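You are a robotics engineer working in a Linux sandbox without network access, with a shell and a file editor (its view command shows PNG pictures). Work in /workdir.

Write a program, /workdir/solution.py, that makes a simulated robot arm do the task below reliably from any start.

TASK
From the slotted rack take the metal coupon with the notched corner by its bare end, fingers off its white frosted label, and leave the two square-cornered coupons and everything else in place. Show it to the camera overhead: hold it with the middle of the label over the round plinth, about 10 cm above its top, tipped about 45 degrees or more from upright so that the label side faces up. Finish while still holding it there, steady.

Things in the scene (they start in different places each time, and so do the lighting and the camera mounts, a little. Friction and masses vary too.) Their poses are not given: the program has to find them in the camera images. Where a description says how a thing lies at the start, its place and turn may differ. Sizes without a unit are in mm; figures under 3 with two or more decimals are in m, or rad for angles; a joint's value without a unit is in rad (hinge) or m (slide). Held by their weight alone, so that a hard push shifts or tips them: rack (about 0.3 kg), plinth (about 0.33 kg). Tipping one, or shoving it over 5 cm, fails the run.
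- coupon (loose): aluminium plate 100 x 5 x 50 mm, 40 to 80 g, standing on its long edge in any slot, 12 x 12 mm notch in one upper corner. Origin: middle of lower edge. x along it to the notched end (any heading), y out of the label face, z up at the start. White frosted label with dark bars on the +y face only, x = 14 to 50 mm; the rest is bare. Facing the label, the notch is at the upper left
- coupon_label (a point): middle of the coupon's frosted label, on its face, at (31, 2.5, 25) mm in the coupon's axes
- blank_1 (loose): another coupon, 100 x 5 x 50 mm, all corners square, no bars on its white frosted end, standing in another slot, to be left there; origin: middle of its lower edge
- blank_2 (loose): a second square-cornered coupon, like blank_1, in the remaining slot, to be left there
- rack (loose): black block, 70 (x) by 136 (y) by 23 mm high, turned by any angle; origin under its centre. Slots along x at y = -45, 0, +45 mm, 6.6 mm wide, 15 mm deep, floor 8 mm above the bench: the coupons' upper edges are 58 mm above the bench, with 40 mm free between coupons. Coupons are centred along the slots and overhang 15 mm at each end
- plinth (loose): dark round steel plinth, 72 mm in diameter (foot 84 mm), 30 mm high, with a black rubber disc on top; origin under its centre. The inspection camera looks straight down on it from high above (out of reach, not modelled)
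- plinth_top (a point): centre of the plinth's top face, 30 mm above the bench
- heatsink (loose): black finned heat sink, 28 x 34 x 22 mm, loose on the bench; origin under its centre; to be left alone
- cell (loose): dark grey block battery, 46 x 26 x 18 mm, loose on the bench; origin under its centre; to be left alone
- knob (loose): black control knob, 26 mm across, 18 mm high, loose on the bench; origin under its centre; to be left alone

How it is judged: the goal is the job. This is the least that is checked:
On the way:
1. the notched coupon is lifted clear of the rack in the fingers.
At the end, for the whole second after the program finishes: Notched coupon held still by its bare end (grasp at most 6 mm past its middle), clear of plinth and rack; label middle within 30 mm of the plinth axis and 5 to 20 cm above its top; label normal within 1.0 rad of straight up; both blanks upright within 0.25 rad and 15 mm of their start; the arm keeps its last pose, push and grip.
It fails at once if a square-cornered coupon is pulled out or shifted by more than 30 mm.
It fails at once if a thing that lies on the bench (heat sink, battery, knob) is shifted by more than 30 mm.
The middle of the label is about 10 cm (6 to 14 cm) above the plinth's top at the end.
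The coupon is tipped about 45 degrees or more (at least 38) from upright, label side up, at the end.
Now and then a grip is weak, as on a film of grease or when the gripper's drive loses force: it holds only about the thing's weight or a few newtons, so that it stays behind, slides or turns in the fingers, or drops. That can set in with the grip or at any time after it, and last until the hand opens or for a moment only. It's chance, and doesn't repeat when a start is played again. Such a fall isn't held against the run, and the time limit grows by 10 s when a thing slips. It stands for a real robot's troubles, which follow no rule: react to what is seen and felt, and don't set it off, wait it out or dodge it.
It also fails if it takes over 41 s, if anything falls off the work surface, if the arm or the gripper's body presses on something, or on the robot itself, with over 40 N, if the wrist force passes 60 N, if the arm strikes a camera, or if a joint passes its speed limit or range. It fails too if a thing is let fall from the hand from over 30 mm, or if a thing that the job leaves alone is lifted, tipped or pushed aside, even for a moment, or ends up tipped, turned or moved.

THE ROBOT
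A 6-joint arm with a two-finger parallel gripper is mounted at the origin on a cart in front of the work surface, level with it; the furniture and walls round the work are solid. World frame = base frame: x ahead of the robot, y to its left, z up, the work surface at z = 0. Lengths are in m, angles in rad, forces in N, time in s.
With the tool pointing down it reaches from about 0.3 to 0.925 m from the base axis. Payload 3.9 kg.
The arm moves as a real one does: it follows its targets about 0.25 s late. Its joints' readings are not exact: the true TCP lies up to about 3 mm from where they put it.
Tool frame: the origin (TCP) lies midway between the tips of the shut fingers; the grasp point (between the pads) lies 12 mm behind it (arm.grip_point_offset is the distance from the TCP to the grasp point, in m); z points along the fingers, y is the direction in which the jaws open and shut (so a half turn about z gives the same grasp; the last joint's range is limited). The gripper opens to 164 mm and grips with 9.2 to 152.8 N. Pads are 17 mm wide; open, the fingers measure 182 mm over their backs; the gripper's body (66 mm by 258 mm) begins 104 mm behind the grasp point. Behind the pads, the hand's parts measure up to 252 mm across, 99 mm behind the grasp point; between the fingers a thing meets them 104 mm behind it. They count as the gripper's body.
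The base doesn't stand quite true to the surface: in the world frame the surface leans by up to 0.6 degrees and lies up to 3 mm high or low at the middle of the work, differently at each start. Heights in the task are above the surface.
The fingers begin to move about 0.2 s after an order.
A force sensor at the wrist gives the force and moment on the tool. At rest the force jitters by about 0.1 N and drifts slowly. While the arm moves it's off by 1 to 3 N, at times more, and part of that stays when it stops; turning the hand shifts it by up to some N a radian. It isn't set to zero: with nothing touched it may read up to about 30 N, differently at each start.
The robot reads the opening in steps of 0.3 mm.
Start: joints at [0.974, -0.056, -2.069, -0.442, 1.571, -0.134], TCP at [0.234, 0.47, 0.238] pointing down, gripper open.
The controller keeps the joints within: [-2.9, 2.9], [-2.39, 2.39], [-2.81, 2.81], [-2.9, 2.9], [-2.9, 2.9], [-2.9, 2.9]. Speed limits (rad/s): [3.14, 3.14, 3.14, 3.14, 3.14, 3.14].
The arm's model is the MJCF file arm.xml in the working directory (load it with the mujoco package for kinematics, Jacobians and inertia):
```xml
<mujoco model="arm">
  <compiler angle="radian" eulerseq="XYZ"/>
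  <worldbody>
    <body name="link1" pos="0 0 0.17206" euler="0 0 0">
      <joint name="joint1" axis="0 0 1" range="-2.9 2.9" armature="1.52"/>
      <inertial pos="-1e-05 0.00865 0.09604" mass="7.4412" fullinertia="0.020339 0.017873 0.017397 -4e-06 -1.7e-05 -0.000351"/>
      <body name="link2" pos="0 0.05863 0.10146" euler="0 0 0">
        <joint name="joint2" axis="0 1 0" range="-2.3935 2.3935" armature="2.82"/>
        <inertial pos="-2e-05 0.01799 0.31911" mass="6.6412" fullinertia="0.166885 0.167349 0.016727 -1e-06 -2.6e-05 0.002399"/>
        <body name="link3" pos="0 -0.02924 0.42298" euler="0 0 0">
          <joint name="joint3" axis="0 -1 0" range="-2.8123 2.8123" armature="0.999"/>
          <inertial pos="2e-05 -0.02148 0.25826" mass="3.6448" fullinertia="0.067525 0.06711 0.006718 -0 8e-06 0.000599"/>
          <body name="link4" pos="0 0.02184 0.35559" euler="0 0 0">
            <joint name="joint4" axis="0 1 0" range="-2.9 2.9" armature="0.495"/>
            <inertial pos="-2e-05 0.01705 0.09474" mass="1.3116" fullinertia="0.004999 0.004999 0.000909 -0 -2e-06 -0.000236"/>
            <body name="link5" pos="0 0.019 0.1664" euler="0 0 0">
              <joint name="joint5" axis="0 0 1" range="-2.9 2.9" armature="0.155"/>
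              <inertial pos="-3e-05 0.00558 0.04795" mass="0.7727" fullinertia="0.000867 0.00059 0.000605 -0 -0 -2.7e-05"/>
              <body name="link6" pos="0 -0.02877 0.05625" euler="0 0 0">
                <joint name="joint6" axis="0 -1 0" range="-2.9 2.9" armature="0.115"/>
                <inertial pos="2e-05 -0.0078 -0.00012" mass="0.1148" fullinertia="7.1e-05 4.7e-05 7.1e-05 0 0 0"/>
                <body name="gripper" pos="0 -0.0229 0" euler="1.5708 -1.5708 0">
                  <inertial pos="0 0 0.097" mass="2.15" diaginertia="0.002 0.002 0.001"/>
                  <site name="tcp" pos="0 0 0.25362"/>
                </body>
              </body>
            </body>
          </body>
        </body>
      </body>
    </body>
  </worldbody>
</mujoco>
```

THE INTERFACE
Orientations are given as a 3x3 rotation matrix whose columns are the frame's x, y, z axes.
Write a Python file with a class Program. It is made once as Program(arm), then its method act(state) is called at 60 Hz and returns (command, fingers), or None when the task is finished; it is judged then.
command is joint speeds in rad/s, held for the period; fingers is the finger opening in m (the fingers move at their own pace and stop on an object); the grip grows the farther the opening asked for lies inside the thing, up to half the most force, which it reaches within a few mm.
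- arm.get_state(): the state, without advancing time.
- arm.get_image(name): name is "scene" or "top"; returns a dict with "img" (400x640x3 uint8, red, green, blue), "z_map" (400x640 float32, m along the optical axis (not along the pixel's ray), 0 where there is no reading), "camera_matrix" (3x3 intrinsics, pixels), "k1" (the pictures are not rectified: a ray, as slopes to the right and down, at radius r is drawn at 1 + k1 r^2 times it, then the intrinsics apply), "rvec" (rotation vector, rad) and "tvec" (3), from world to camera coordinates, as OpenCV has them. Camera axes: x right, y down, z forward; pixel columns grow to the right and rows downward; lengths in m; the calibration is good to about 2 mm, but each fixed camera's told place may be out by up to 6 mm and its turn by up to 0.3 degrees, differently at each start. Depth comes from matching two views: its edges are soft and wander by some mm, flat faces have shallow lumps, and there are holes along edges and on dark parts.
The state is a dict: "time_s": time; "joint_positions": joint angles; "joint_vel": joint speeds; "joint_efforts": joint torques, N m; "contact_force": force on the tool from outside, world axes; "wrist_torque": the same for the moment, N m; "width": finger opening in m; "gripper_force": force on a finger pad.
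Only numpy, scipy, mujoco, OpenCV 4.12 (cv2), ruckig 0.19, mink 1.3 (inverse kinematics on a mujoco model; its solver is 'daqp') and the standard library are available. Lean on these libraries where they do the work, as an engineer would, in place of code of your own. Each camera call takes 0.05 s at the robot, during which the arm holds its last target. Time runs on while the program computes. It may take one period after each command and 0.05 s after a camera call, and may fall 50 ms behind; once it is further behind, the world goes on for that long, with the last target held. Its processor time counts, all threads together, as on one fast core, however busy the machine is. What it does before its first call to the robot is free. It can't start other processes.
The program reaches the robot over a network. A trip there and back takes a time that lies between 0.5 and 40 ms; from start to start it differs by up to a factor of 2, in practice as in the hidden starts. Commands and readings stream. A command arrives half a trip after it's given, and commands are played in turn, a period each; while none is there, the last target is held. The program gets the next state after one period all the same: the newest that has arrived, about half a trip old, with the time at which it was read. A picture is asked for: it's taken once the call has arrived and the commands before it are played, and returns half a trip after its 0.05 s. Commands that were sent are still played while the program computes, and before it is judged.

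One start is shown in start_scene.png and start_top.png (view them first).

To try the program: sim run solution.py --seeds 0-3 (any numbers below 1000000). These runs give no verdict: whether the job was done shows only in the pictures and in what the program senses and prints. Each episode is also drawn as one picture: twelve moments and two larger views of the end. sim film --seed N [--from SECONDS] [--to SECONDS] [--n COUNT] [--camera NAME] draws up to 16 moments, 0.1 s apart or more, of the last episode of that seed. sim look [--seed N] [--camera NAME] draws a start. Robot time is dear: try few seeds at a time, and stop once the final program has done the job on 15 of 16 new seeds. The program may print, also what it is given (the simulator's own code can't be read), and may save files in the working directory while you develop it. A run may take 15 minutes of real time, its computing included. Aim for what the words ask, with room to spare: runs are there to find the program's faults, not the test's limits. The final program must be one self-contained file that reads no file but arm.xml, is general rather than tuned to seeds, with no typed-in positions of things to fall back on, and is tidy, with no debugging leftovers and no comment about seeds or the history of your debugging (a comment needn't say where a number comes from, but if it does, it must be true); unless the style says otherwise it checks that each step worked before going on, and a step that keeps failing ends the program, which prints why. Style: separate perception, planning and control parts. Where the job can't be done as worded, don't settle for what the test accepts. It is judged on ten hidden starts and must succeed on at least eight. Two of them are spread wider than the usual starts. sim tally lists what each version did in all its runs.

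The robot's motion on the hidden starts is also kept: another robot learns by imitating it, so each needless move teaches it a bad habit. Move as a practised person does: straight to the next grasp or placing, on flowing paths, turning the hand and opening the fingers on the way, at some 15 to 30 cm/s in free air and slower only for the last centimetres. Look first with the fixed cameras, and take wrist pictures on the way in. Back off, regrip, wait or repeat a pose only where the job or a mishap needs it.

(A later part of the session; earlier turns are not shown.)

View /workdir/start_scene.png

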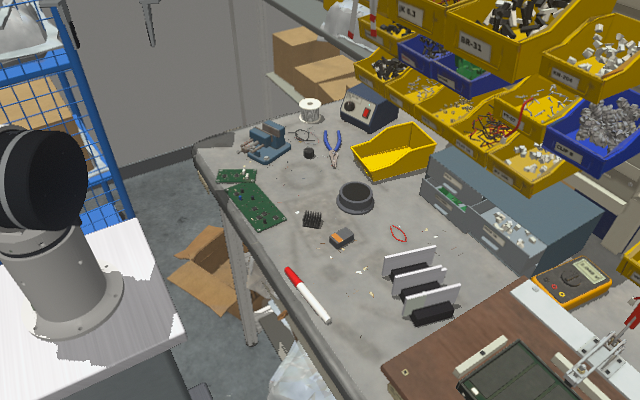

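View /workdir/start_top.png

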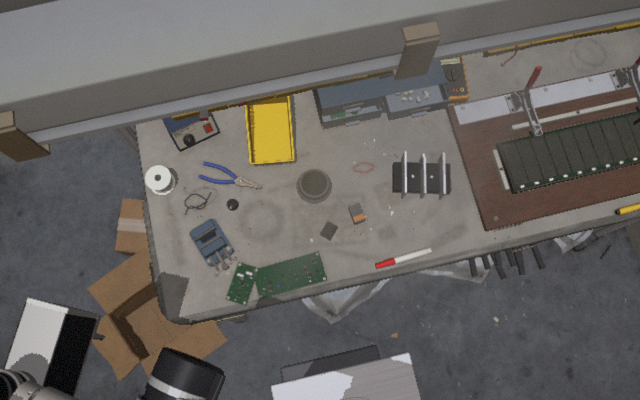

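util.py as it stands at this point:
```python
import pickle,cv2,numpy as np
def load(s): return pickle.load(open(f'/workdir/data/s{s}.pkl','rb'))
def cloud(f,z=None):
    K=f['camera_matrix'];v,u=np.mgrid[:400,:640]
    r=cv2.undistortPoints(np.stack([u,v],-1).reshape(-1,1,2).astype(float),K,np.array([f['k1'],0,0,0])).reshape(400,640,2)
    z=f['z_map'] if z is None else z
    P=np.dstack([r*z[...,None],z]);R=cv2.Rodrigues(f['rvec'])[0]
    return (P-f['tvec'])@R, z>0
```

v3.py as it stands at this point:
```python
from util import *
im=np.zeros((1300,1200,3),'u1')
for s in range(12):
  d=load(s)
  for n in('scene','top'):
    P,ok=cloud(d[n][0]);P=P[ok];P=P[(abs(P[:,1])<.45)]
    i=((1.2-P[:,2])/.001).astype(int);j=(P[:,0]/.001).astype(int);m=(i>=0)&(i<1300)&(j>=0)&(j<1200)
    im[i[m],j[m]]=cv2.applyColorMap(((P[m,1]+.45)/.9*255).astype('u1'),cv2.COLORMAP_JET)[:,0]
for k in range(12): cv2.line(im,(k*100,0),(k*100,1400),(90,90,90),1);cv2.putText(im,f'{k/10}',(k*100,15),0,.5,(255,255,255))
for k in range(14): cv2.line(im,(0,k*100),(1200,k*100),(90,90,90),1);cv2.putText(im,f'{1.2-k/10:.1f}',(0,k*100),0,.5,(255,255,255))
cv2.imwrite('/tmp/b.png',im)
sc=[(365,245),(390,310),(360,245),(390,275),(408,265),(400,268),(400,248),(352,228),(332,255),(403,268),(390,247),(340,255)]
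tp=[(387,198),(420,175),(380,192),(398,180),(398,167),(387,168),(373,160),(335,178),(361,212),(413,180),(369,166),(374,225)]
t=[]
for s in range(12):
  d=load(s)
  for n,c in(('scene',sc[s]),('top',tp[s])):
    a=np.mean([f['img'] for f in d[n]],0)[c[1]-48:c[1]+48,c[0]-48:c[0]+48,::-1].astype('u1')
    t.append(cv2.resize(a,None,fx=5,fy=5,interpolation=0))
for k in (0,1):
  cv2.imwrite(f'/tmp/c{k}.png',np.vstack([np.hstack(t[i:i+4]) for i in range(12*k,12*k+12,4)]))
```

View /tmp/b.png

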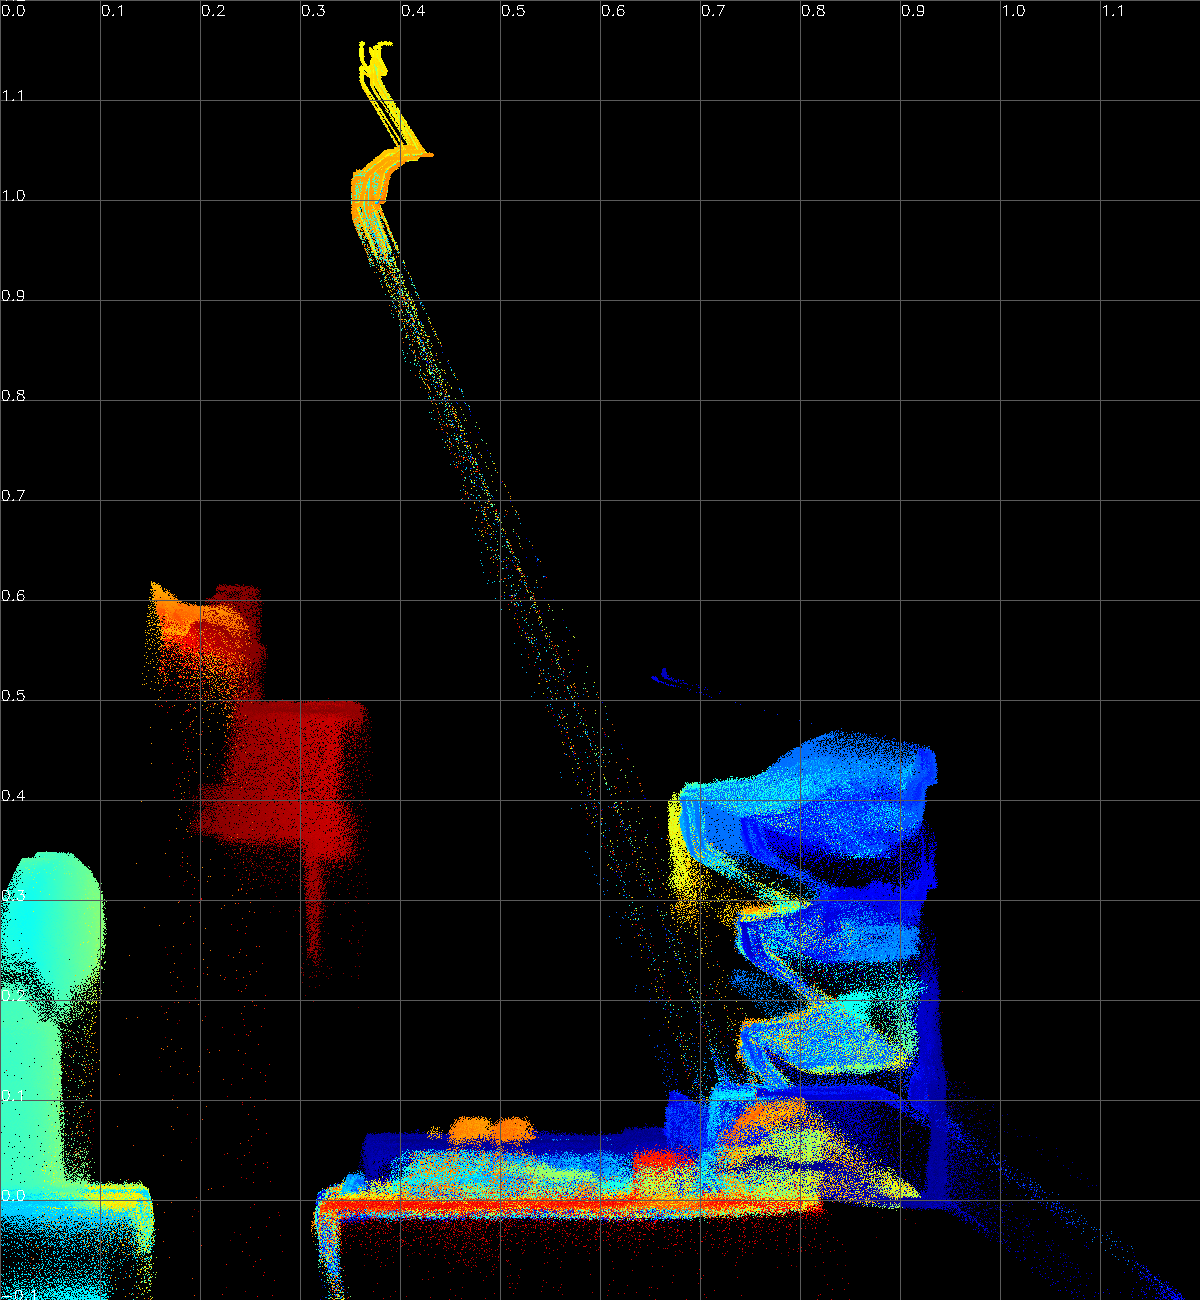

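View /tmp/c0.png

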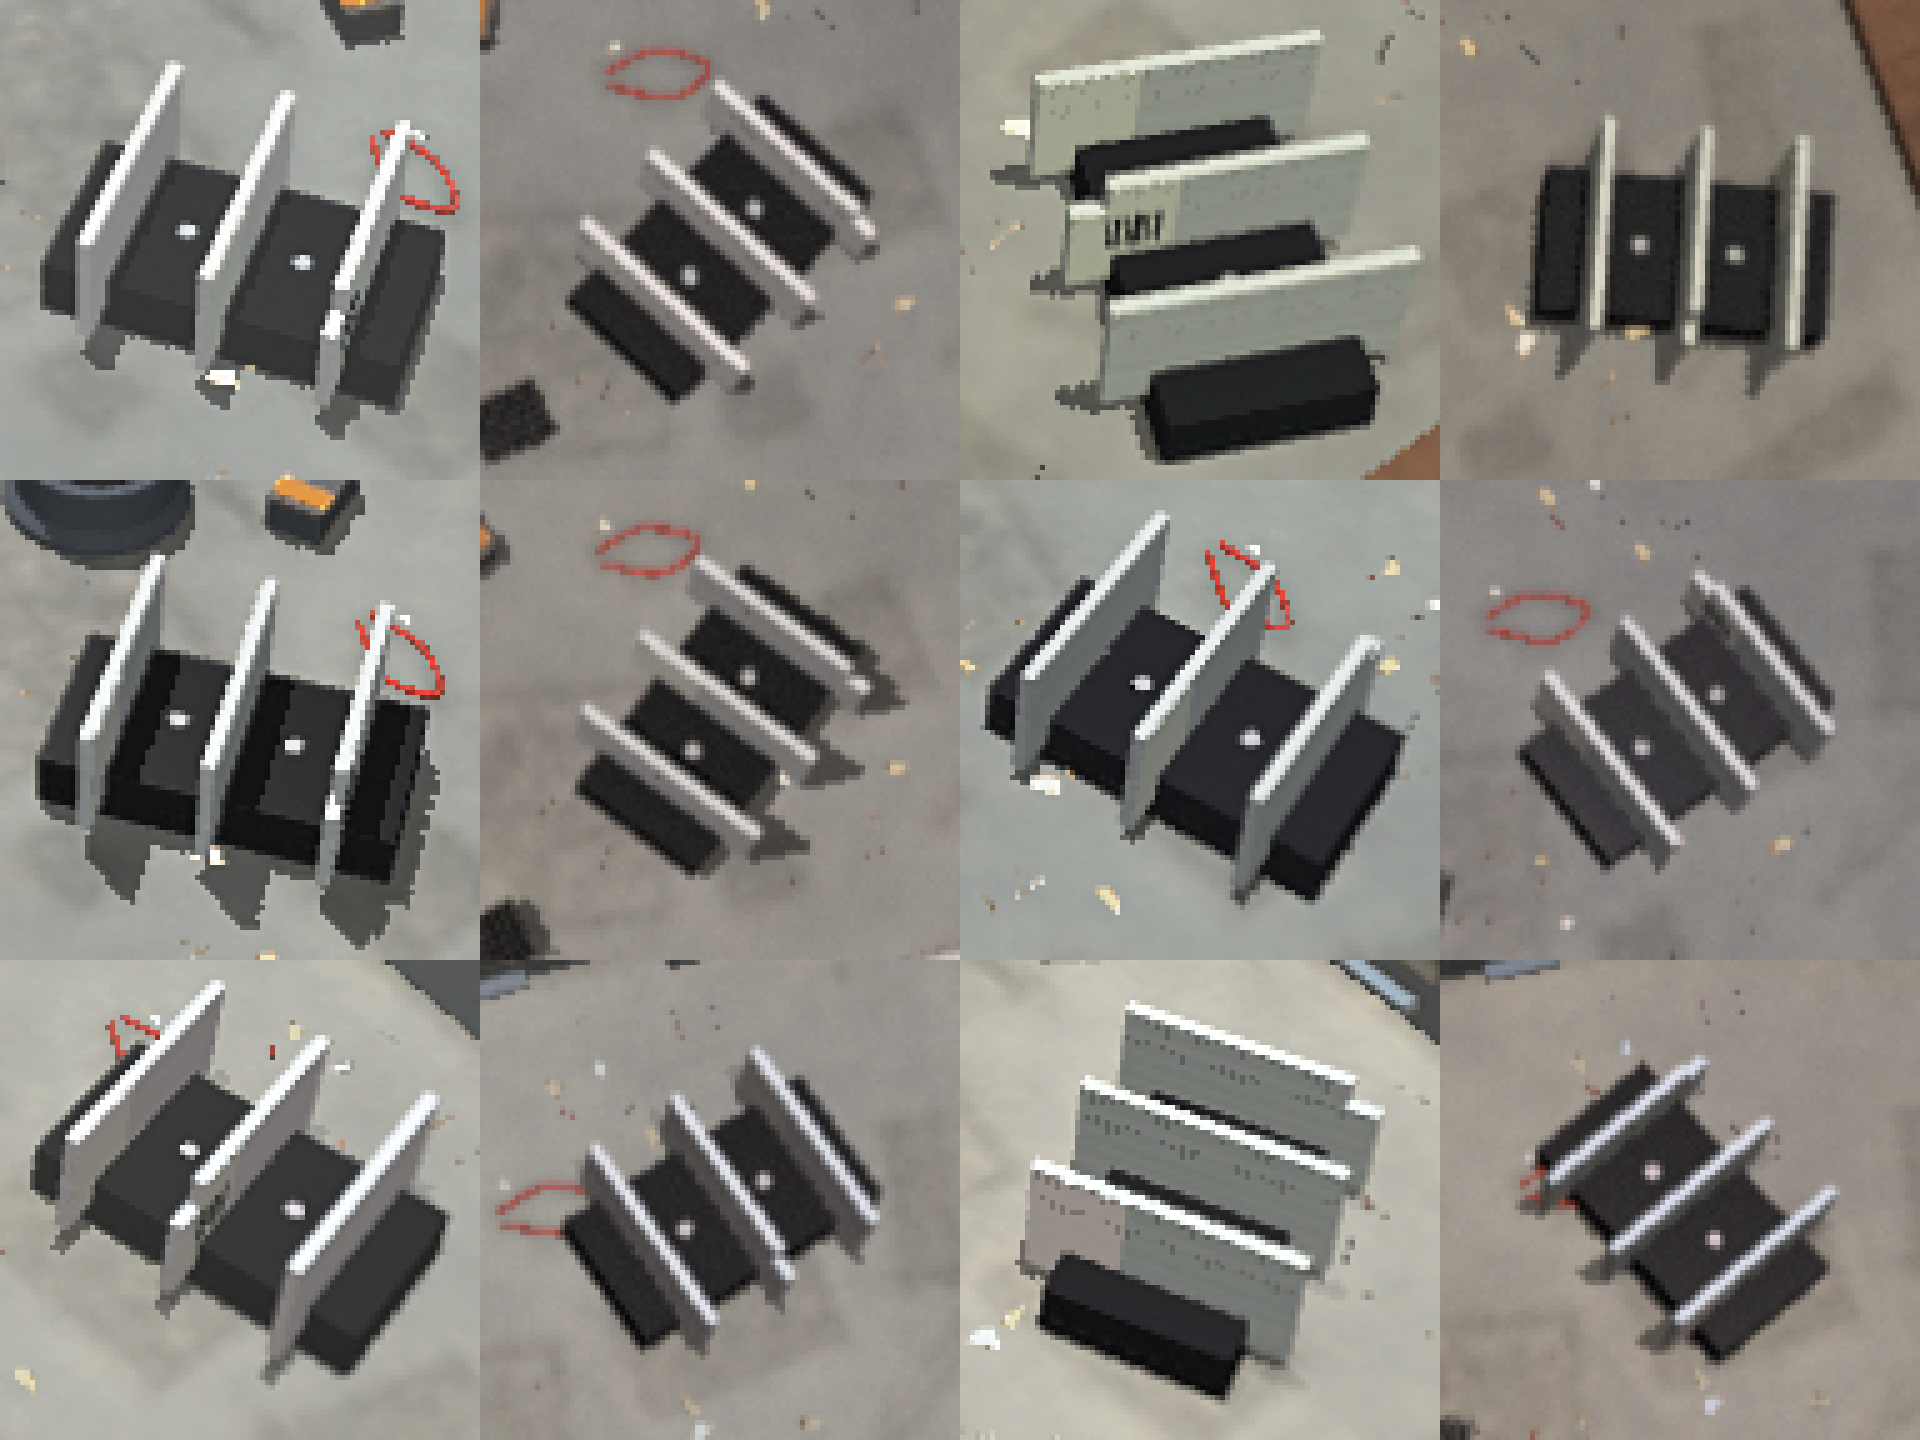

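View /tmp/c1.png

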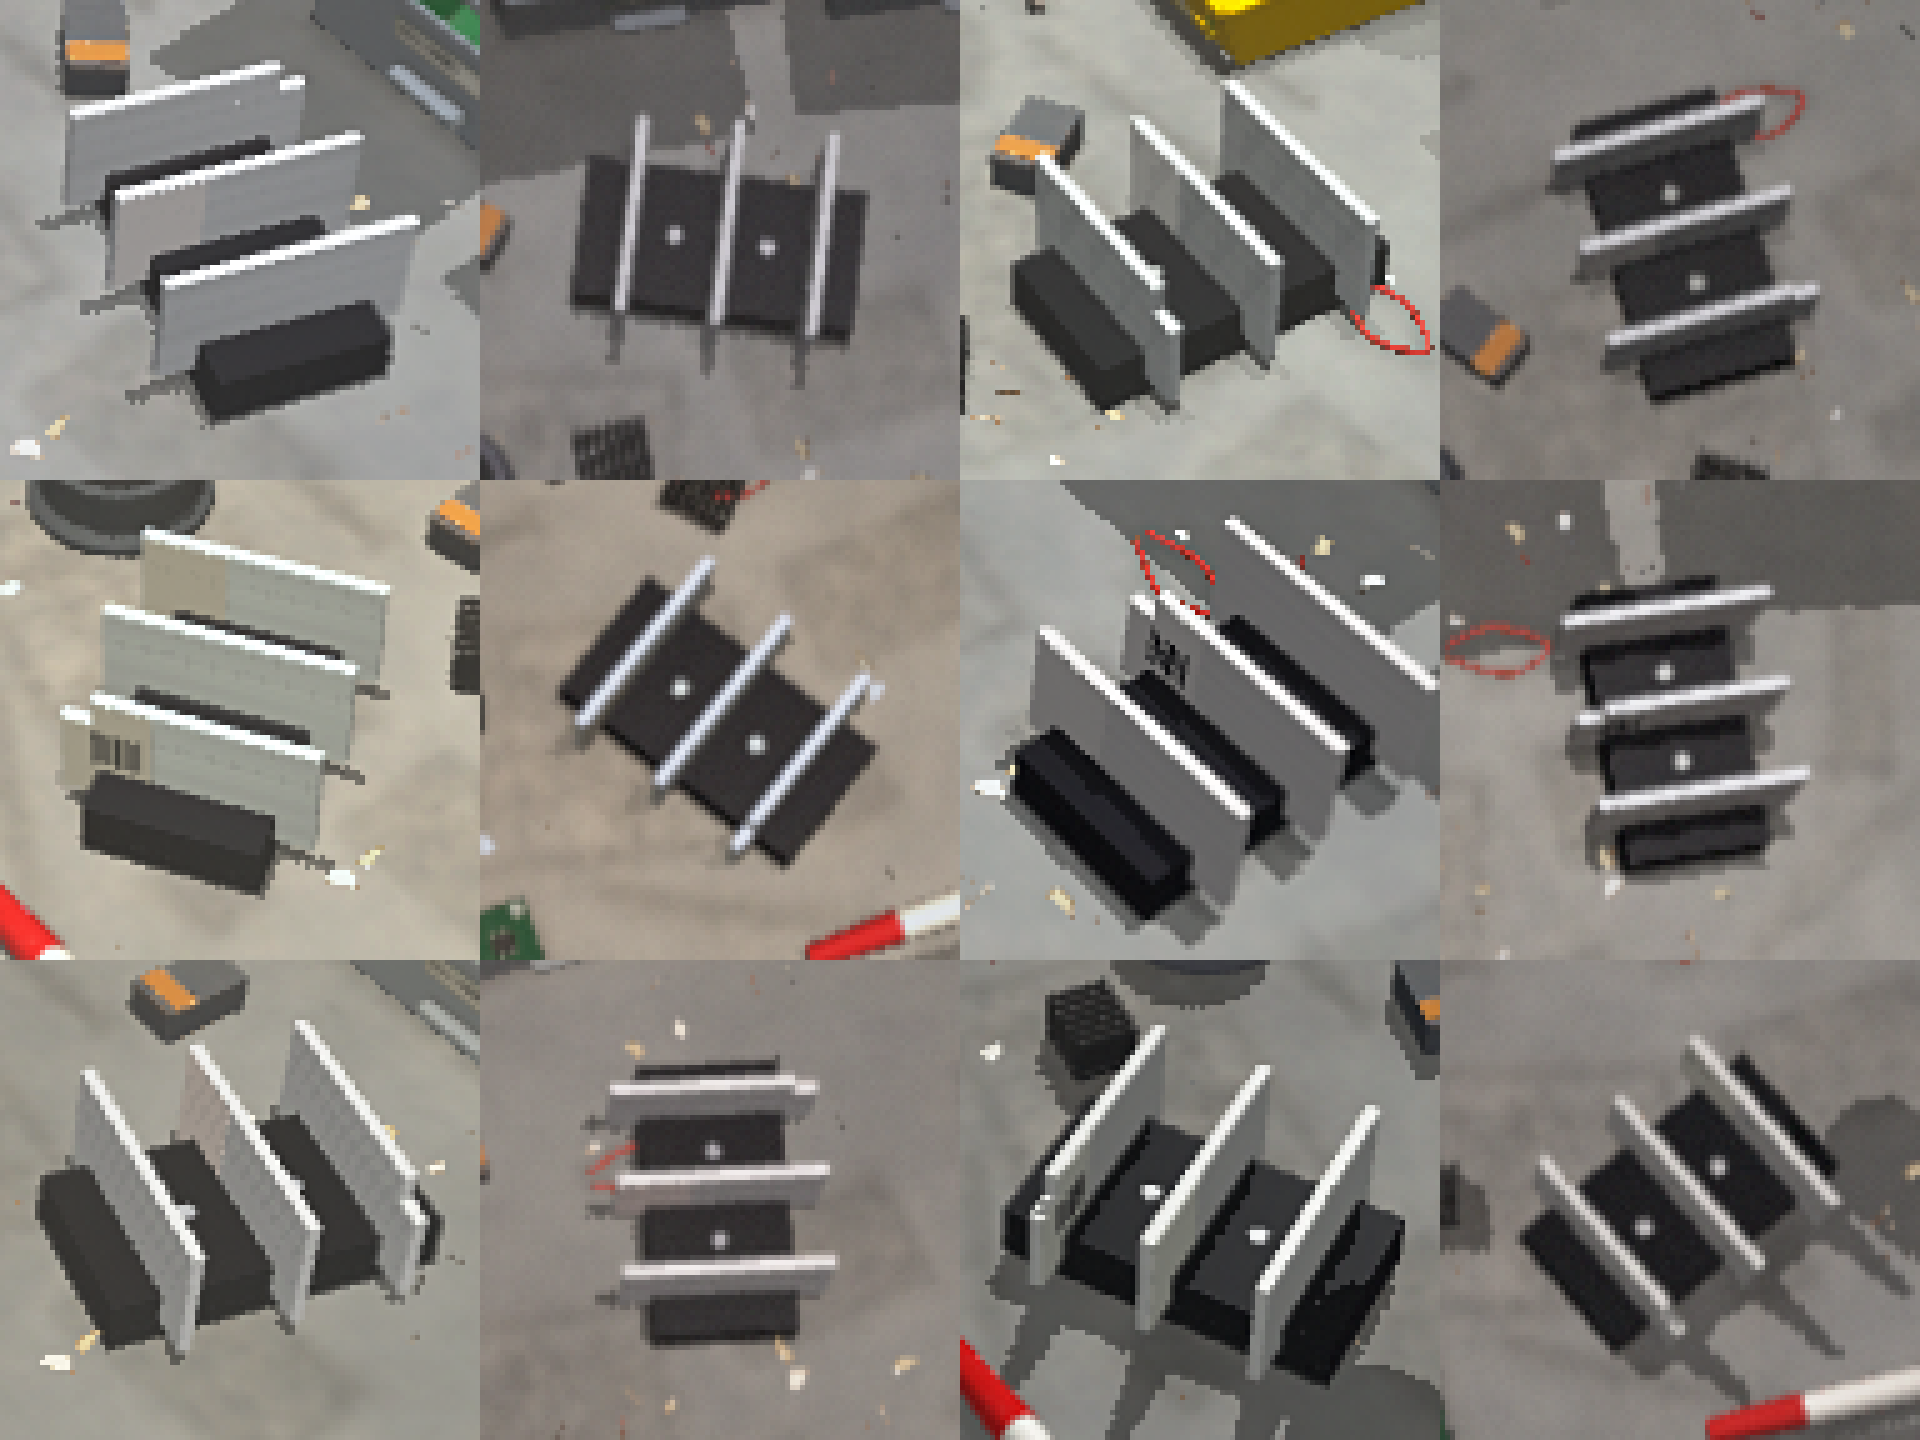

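```bash
cd /workdir; cat > p_head.py <<'E'
"""Take the notched coupon from the rack and show its label over the plinth.

Perception finds things in the two fixed cameras' pictures, planning chooses the grasp and
the paths, control plays them and watches the grip. Program ties the steps together.
"""
from dataclasses import dataclass

import cv2
import mink
import mujoco
import numpy as np
import ruckig
from scipy import ndimage, optimize
from scipy.interpolate import BSpline, CubicSpline
from scipy.spatial import cKDTree
from scipy.spatial.transform import Rotation, Slerp

cv2.setNumThreads(1)

DT = 1 / 60
UP = np.array([0.0, 0.0, 1.0])
CAMERAS = ("scene", "top")

# Sizes of the things, in m.
COUPON_LENGTH, COUPON_THICKNESS, COUPON_HEIGHT = 0.100, 0.005, 0.050
NOTCH = 0.012
LABEL_MIDDLE = np.array([0.031, 0.0025, 0.025])
RACK_HALF = np.array([0.035, 0.068])
RACK_HEIGHT, SLOT_FLOOR = 0.023, 0.008
SLOTS = (-0.045, 0.0, 0.045)
PLINTH_RADIUS, PLINTH_HEIGHT = 0.036, 0.030


class StepFailed(Exception):
    """A step did not work and the job cannot go on."""


def pose(position=(0, 0, 0), rotation=np.eye(3)):
    matrix = np.eye(4)
    matrix[:3, :3], matrix[:3, 3] = rotation, position
    return matrix


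def turn(axis, angle):
    return cv2.Rodrigues(np.asarray(axis, float) * angle)[0]


def apply(frame, points):
    return np.asarray(points) @ frame[:3, :3].T + frame[:3, 3]


def grid(*axes):
    return np.stack(np.meshgrid(*axes, indexing="ij"), -1).reshape(-1, len(axes))

E
cat > p_perc.py <<'E'

# ---------------------------------------------------------------- perception

class View:
    """One camera's picture with its geometry."""

    def __init__(self, frame):
        self.colour = frame["img"]
        self.grey = cv2.cvtColor(frame["img"], cv2.COLOR_RGB2GRAY).astype(np.float32)
        self.depth = frame["z_map"]
        self.intrinsics, self.k1 = frame["camera_matrix"], frame["k1"]
        self.rotation = cv2.Rodrigues(np.asarray(frame["rvec"], float))[0]
        self.centre = -self.rotation.T @ frame["tvec"]

    def project(self, points):
        local = (points - self.centre) @ self.rotation.T
        slopes = local[..., :2] / local[..., 2:]
        slopes = slopes * (1 + self.k1 * (slopes ** 2).sum(-1, keepdims=True))
        return slopes * np.diag(self.intrinsics)[:2] + self.intrinsics[:2, 2]

    def rays(self, pixels):
        """World directions through the pixels, scaled to unit depth."""
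        slopes = cv2.undistortPoints(np.asarray(pixels, float).reshape(-1, 1, 2), self.intrinsics,
                                     np.array([self.k1, 0, 0, 0]))[:, 0]
        return np.column_stack([slopes, np.ones(len(slopes))]) @ self.rotation

    def window(self, points, margin=2):
        """The pixels (column, row) of the box round the points' images."""
        image = self.project(points)
        low = np.maximum(np.floor(image.min(0)) - margin, 0).astype(int)
        high = np.minimum(np.ceil(image.max(0)) + margin + 1, self.grey.shape[::-1]).astype(int)
        return grid(np.arange(low[0], high[0]), np.arange(low[1], high[1]))

    def cloud(self, pixels=None):
        """World points and grey values of the pixels that have a depth reading."""
        if pixels is None:
            pixels = grid(np.arange(self.grey.shape[1]), np.arange(self.grey.shape[0]))
        pixels = pixels[self.depth[pixels[:, 1], pixels[:, 0]] > 0]
        if not len(pixels):
            return np.zeros((0, 3)), np.zeros(0)
        columns, rows = pixels.T
        points = self.centre + self.rays(pixels) * self.depth[rows, columns, None]
        return points, self.grey[rows, columns]

    def sample(self, pixels, image=None):
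        image = self.grey if image is None else image
        where = pixels.astype(np.float32).reshape(-1, pixels.shape[-2], 2)
        values = cv2.remap(image, where, None, cv2.INTER_LINEAR, borderMode=cv2.BORDER_REPLICATE)
        return values.reshape(pixels.shape[:-1])


def cast(origin, directions, boxes):
    """Ray lengths to, and index and face axis of, the nearest of the (low, high) boxes."""
    length = np.full(len(directions), np.inf)
    index, axis = np.full(len(directions), -1), np.zeros(len(directions), int)
    inverse = 1 / np.where(directions == 0, 1e-12, directions).T
    for number, (low, high) in enumerate(boxes):
        a, b = (low - origin)[:, None] * inverse, (high - origin)[:, None] * inverse
        enter = np.minimum(a, b)
        near = enter.max(0)
        hit = (near < np.maximum(a, b).min(0)) & (near < length) & (near > 0)
        length[hit], index[hit], axis[hit] = near[hit], number, enter[:, hit].argmax(0)
    return length, index, axis


def fit_bench(points):
    """Coefficients of the bench plane z = a x + b y + c."""
    plane = np.array([0, 0, np.median(points[np.abs(points[:, 2]) < 0.015, 2])])
    design = np.column_stack([points[:, :2], np.ones(len(points))])
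    for band in (0.010, 0.005, 0.003, 0.003):
        near = np.abs(design @ plane - points[:, 2]) < band
        plane = np.linalg.lstsq(design[near], points[near, 2], rcond=None)[0]
    return plane


class BenchMap:
    """One camera's heights above the bench, on a grid over the arm's reach."""

    CELL = 0.004
    LOW, HIGH = np.array([0.25, -0.55]), np.array([0.85, 0.55])

    def __init__(self, view):
        self.view = view
        self.all_points, grey = view.cloud()
        inside = ((self.all_points[:, :2] > self.LOW) & (self.all_points[:, :2] < self.HIGH)).all(1)
        inside &= (self.all_points[:, 2] > -0.02) & (self.all_points[:, 2] < 0.12)
        self.points, self.grey = self.all_points[inside], grey[inside]
        self.plane = fit_bench(self.points[::7])
        self.heights = self.points[:, 2] - self.level(self.points[:, :2])
        self.bench_grey = np.median(self.grey[np.abs(self.heights) < 0.003])

    def level(self, xy):
        return xy @ self.plane[:2] + self.plane[2]

    def level_near(self, xy):
        """Bench height at a place, from the bench round it."""
        near = (np.linalg.norm(self.points[:, :2] - xy, axis=1) < 0.14) & (self.heights < 0.005)
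        return self.level(xy) + np.median(self.heights[near])

    def mask(self, low, high, dark=False):
        """The cells that hold a point between two heights."""
        chosen = (self.heights > low) & (self.heights < high)
        if dark:
            chosen &= self.grey < 0.65 * self.bench_grey
        cells = ((self.points[chosen, :2] - self.LOW) / self.CELL).astype(int)
        image = np.zeros(np.ceil((self.HIGH - self.LOW) / self.CELL).astype(int) + 1, np.float32)
        image[cells[:, 0], cells[:, 1]] = 1
        return image

    @classmethod
    def place(cls, cell):
        return cls.LOW + (np.array(cell) + 0.5) * cls.CELL


def match_regions(masks, regions, size):
    """Per cell, the weighted share of each (mask name, region, weight) that the mask covers."""
    return sum(cv2.filter2D(masks[name], -1, (weight * region / region.sum()).reshape(size, size),
                            borderType=cv2.BORDER_CONSTANT) for name, region, weight in regions)


def find_plinth(maps):
    """Centre of the plinth's top, as each camera sees it."""
    masks = {"top": np.mean([m.mask(0.022, 0.038, dark=True) for m in maps], 0),
             "raised": np.mean([m.mask(0.014, 0.12) for m in maps], 0)}
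    steps = np.arange(-15, 16) * BenchMap.CELL
    radius = np.linalg.norm(grid(steps, steps), axis=1)
    score = match_regions(masks, [("top", radius < PLINTH_RADIUS - 0.004, 1),
                                  ("raised", (radius > 0.046) & (radius < 0.058), -1)], len(steps))
    if score.max() < 0.35:
        raise StepFailed("the plinth is not to be seen")
    guess = BenchMap.place(np.unravel_index(score.argmax(), score.shape))
    centres = []
    for bench in maps:
        xy = guess
        for _ in range(3):
            top = (np.linalg.norm(bench.points[:, :2] - xy, axis=1) < 0.046) & (bench.heights > 0.024)
            if top.sum() > 100:
                xy = bench.points[top, :2].mean(0)
        centres.append(np.append(xy, bench.level_near(xy) + PLINTH_HEIGHT))
    return np.array(centres)


def find_rack_roughly(maps):
    """Place and turn of the rack from its shape in the height maps."""
    masks = {"block": np.mean([m.mask(0.012, 0.034, dark=True) for m in maps], 0),
             "ridge": np.mean([m.mask(0.036, 0.066) for m in maps], 0),
             "raised": np.mean([m.mask(0.014, 0.12) for m in maps], 0)}
    steps = np.arange(-25, 26) * BenchMap.CELL
    best = (-np.inf, None, None)
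    for yaw in np.radians(np.arange(0, 180, 7.5)):
        x, y = np.abs(grid(steps, steps) @ turn(UP, yaw)[:2, :2]).T
        to_slot = np.minimum(y, np.abs(y - SLOTS[2]))
        between = (x < RACK_HALF[0]) & (y < RACK_HALF[1]) & (to_slot > 0.012)
        outside = np.maximum(x - COUPON_LENGTH / 2, y - RACK_HALF[1])
        score = match_regions(masks, [("ridge", (x < 0.046) & (to_slot < 0.004), 1),
                                      ("ridge", between, -1), ("block", between, 1),
                                      ("raised", (outside > 0.008) & (outside < 0.016), -1)], len(steps))
        if score.max() > best[0]:
            best = (score.max(), BenchMap.place(np.unravel_index(score.argmax(), score.shape)), yaw)
    if best[0] < 0.5:
        raise StepFailed("the rack is not to be seen")
    return best


def outline(corners, spacing=0.003):
    """Points along a polygon's sides, with the side's direction at each."""
    points, directions = [], []
    for a, b in zip(corners, np.roll(corners, -1, 0)):
        length = np.linalg.norm(b - a)
        count = max(2, round(length / spacing))
        points.append(a + np.outer((np.arange(count) + 0.5) / count, b - a))
        directions.append(np.tile((b - a) / length, (count, 1)))
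    return np.vstack(points), np.vstack(directions)


def rectangle(half_x, half_y, centre):
    return np.array([[1, 1, 0], [-1, 1, 0], [-1, -1, 0], [1, -1, 0]]) * [half_x, half_y, 0] + centre


def fit_rack(view, position, yaw):
    """The rack's pose in one picture, from the bright upper edges of its coupons."""
    top = SLOT_FLOOR + COUPON_HEIGHT
    edges = [outline(rectangle(COUPON_LENGTH / 2, COUPON_THICKNESS / 2, [0, y, top])) for y in SLOTS]
    points, along = (np.vstack(part) for part in zip(*edges))
    weight = np.where(np.abs(along[:, 1]) > 0.5, 4.0, 1.0)
    weight /= weight.sum()

    def contrast(shifts, angle, image):
        frame = pose(position, turn(UP, angle))
        world = apply(frame, points)
        tangent = view.project(apply(frame, points + 0.001 * along)) - view.project(world)
        outward = tangent[:, ::-1] * [-1, 1] / np.linalg.norm(tangent, axis=1, keepdims=True)
        pixels = view.project(world + np.pad(shifts, ((0, 0), (0, 1)))[:, None])
        step = view.sample(pixels - outward, image) - view.sample(pixels + outward, image)
        return np.tanh(step / 50) @ weight

    smooth = cv2.GaussianBlur(view.grey, (0, 0), 0.6)
    shifts = grid(*[np.arange(-0.014, 0.0141, 0.002)] * 2)
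    angles = yaw + np.radians(np.arange(-8, 9, 2))
    scores = np.array([contrast(shifts, angle, smooth) for angle in angles])
    i, j = np.unravel_index(scores.argmax(), scores.shape)
    start = np.array([*shifts[j], angles[i] * 0.05])
    fit = optimize.minimize(lambda p: -contrast(p[None, :2], p[2] / 0.05, smooth)[0], start,
                            method="Nelder-Mead",
                            options={"initial_simplex": start + np.vstack([np.zeros(3), 0.002 * np.eye(3)]),
                                     "xatol": 1e-4, "fatol": 1e-3})
    return pose(position + [*fit.x[:2], 0], turn(UP, fit.x[2] / 0.05)), -fit.fun


def rack_boxes(notched=None):
    """The rack and its coupons as boxes; notched is (slot, end) or None."""
    boxes = [(np.append(-RACK_HALF, 0), np.append(RACK_HALF, RACK_HEIGHT))]
    for slot, y in enumerate(SLOTS):
        low = np.array([-COUPON_LENGTH / 2, y - COUPON_THICKNESS / 2, SLOT_FLOOR])
        high = low + [COUPON_LENGTH, COUPON_THICKNESS, COUPON_HEIGHT]
        if notched is None or notched[0] != slot:
            boxes.append((low, high))
        else:
            boxes.append((low, high - [0, 0, NOTCH]))
            boxes.append((low + [NOTCH * (notched[1] < 0), 0, 0], high - [NOTCH * (notched[1] > 0), 0, 0]))
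    return boxes


def notch_evidence(view, rack):
    """For each (slot, end), how much better the picture fits with that corner cut away."""
    origin = apply(np.linalg.inv(rack), view.centre)
    subpixels = grid([-0.4, 0, 0.4], [-0.4, 0, 0.4])

    def coverage(pixels, boxes, offsets):
        """Share of each pixel taken by coupon ends, faces and tops, the rack and the rest."""
        rays = view.rays(pixels[:, None] + offsets) @ rack[:3, :3]
        _, index, axis = cast(origin, rays, boxes)
        kind = np.where(index > 0, axis, np.where(index == 0, 3, 4))
        return np.eye(5)[kind].reshape(len(pixels), -1, 5).mean(1)

    pixels = view.window(apply(rack, grid([-0.05, 0.05], [-0.068, 0.068], [0, 0.058])))
    share = coverage(pixels, rack_boxes(), grid([-0.3, 0.3], [-0.3, 0.3]))
    grey = view.grey[pixels[:, 1], pixels[:, 0]]
    shades = np.array([np.median(grey[share[:, k] >= share[:, k].max()]) for k in range(5)])
    scale = 0.3 * max(shades[2] - shades[[1, 4]].mean(), 30)

    evidence = {}
    for slot, y in enumerate(SLOTS):
        for end in (-1, 1):
            corner = grid([end * 0.05, end * (0.05 - NOTCH)], [y - 0.0025, y + 0.0025], [0.046, 0.058])
            pixels = view.window(apply(rack, corner), 1)
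            grey = view.grey[pixels[:, 1], pixels[:, 0]]
            misfit = []
            for notched in (None, (slot, end)):
                share = coverage(pixels, rack_boxes(notched), subpixels)
                error = grey - share @ shades
                # Shadows and dark things can make anything but a coupon's top darker.
                error = np.where((error < 0) & (share[:, 2] < 0.3), 0.3 * error, error)
                misfit.append(np.minimum((error / scale) ** 2, 4).sum())
            evidence[slot, end] = misfit[0] - misfit[1]
    return evidence

E
cat > t1.py <<'E'
exec(open('p_head.py').read()+open('p_perc.py').read())
import sys,time,glob
from util import load
np.set_printoptions(precision=1,suppress=True,linewidth=200)
tiles=[]
for s in range(int(sys.argv[1]),int(sys.argv[2])):
    d=load(s);t0=time.process_time()
    V=[View(d[n][0]) for n in CAMERAS];M=[BenchMap(v) for v in V];t1=time.process_time()
    pl=find_plinth(M);sc,xy,yaw=find_rack_roughly(M);t2=time.process_time()
    F=[fit_rack(m.view,np.append(xy,m.level_near(xy)),yaw) for m in M];t3=time.process_time()
    E=[notch_evidence(v,f[0]) for v,f in zip(V,F)];t4=time.process_time()
    print(s,'rack',F[0][0][:3,3]*1e3,'d',(F[1][0][:3,3]-F[0][0][:3,3])*1e3,'dyaw %.2f'%np.degrees(Rotation.from_matrix(F[0][0][:3,:3].T@F[1][0][:3,:3]).as_rotvec()[2]),'sc %.2f %.2f %.2f'%(sc,F[0][1],F[1][1]),'pl',pl[0]*1e3,(pl[1]-pl[0])*1e3,np.diff([t0,t1,t2,t3,t4])*1e3)
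    e=np.array([list(x.values()) for x in E]);print('    ',e[0],e[1],e.sum(0))
    k=list(E[0])[e.sum(0).argmax()]
    for v,f in zip(V,F):
        c=v.project(apply(f[0],[0,0,.03])).astype(int)
        a=cv2.resize(v.colour[c[1]-48:c[1]+48,c[0]-48:c[0]+48,::-1],None,fx=5,fy=5,interpolation=0)
        px=lambda p:((v.project(apply(f[0],p))-c+48.5)*5).astype(np.int32)
        for y in SLOTS: cv2.polylines(a,[px(rectangle(.05,.0025,[0,y,.058]))],True,(0,0,255))
        cv2.polylines(a,[px(rectangle(.035,.068,[0,0,.023]))],True,(0,255,0))
        cv2.circle(a,tuple(map(int,px([k[1]*.044,SLOTS[k[0]],.052]))),35,(255,0,0))
        tiles.append(a)
for k in range(len(tiles)//12):
  cv2.imwrite(f'/tmp/c{k}.png',np.vstack([np.hstack(tiles[i:i+4]) for i in range(12*k,12*k+12,4)]))
E
OMP_NUM_THREADS=1 python t1.py 0 12
```

View /tmp/c0.png

```text
0 rack [ 499.8 -174.8    5.7] d [ 3.8  2.3 -0.7] dyaw -0.98 sc 1.64 0.86 0.87 pl [489.8  55.9  38.8] [ 6.1  8.7 -2.4] [106.6 359.9  97.5  47.4]
     [  81.2  -45.1 -122.2  -67.5 -120.6  -69.3] [ 49.6 -63.9 -73.2 -55.9 -59.4 -48.5] [ 130.8 -109.  -195.4 -123.5 -179.9 -117.8]
1 rack [ 490.  -286.2   -2.1] d [-7.7  7.4 -1.6] dyaw -0.57 sc 1.51 0.77 0.87 pl [559.7 -47.5  28.1] [-4.4 12.8 -2.1] [124.  298.7  87.2  43.2]
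     [-124.  -131.1 -143.9  127.1 -159.3 -202.6] [-24.3 -54.8 -27.8  22.2 -26.4 -67.9] [-148.3 -185.9 -171.7  149.2 -185.8 -270.5]
2 rack [ 498.5 -171.4   -3.1] d [ 5.5 -2.7  6.8] dyaw -1.82 sc 1.48 0.88 0.84 pl [541.9 -13.4  28.9] [6.7 2.5 6.3] [ 78.7 288.1  78.1  41.9]
     [ 25.1 -41.1 -81.1 -53.  -97.2 -48. ] [ 51.2 -62.7 -59.5 -43.9 -54.4 -50.5] [  76.3 -103.9 -140.5  -96.9 -151.6  -98.5]
3 rack [ 523.5 -215.8   -5. ] d [ 2.2 -7.  -1.9] dyaw -0.30 sc 1.38 0.86 0.85 pl [510.5  75.2  25.2] [ 1.3 -0.4 -3. ] [ 87.6 290.5  78.2  48.1]
     [-143.9   58.  -137.5  -70.9 -131.1  -71.9] [-70.6  52.8 -60.6 -61.3 -53.6 -41.9] [-214.5  110.7 -198.1 -132.2 -184.6 -113.8]
4 rack [ 563.1 -242.2    6.9] d [-2.3  2.2 -5.9] dyaw -1.56 sc 1.79 0.84 0.86 pl [545.4  -3.2  36.7] [ 0.7  7.3 -6.2] [ 90.1 289.2  81.1  49.4]
     [-130.7  -60.5  117.1  -56.1 -128.9  -63.6] [-64.5 -32.7  52.1 -46.8 -59.2 -42.3] [-195.2  -93.2  169.2 -102.9 -188.1 -105.9]
5 rack [ 563.7 -212.9    0.4] d [ -0.4   0.2 -12.1] dyaw 0.87 sc 1.40 0.82 0.89 pl [521.9  74.7  33.2] [  2.2   6.2 -12.2] [ 83.1 292.   80.9  46.5]
     [ 148.4  -90.3 -152.7  -99.8 -167.4  -89.9] [ 34.5 -62.  -26.8 -55.7  -5.4 -53.5] [ 182.9 -152.3 -179.5 -155.5 -172.8 -143.5]
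6 rack [ 589.2 -175.2    3.3] d [-3.4 -4.   3.1] dyaw -0.10 sc 1.10 0.88 0.87 pl [482.3 -23.7  34.6] [0.8 0.5 3. ] [ 91.  301.1  81.3  40.1]
     [  96.5  -97.8  -85.  -133.9 -102.5 -161.7] [ 24.4 -42.  -25.4 -43.9 -25.4 -56.6] [ 120.9 -139.8 -110.4 -177.8 -127.9 -218.3]
7 rack [ 540.3 -108.     0.3] d [ 5.1 -0.6 -1.4] dyaw 0.80 sc 1.51 0.85 0.86 pl [469.7  60.4  32.8] [ 5.8  8.2 -2.1] [ 83.6 297.2  78.8  39.9]
     [-106.6  -57.  -114.2  -34.9   63.1  -36.8] [-62.7 -57.5 -57.4 -34.4  41.5 -42.4] [-169.3 -114.5 -171.6  -69.3  104.6  -79.2]
8 rack [ 477.8 -124.7    0.4] d [-5.2 -1.3 -0.7] dyaw 0.34 sc 1.25 0.83 0.90 pl [522.8  16.5  30.3] [-4.1  1.5 -1.3] [ 83.1 307.   85.4  56.6]
     [ -96.4  -76.5 -139.7  -98.5 -143.7  112.8] [-28.  -44.9 -22.8 -40.5 -10.6  20.3] [-124.3 -121.4 -162.5 -139.1 -154.2  133.1]
9 rack [ 540.7 -239.1    2.9] d [10.5 -1.  -6.2] dyaw 1.80 sc 1.40 0.88 0.90 pl [436.9 -72.5  34. ] [12.3  3.8 -7.3] [ 90.2 309.3  84.8  49.9]
     [-133.7  -85.9 -166.1  114.5 -188.8 -104.7] [-35.9 -50.9 -25.9  30.6 -16.8 -47.6] [-169.6 -136.8 -192.1  145.2 -205.6 -152.3]
10 rack [ 565.3 -190.5    3.7] d [-2.1 -1.1 -8.1] dyaw -0.54 sc 1.55 0.84 0.87 pl [524.2   5.9  35.7] [-0.8  5.5 -7.4] [ 92.3 313.1  81.6  40.4]
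     [  84.4  -83.6 -113.7  -71.7 -108.8  -82.2] [ 55.4 -56.6 -72.4 -42.1 -64.8 -74.9] [ 139.8 -140.1 -186.1 -113.8 -173.6 -157. ]
11 rack [ 456.3 -141.4   -3.5] d [-3.   1.   0.5] dyaw -0.62 sc 1.78 0.89 0.87 pl [564.3  15.8  26.6] [-2.7  8.5 -0.5] [115.7 438.2 125.2  70. ]
     [-107.6  -68.2 -120.7  -73.2   32.8  -70.7] [-71.  -54.3 -63.4 -58.2  33.3 -47.9] [-178.7 -122.6 -184.1 -131.5   66.1 -118.6]
```

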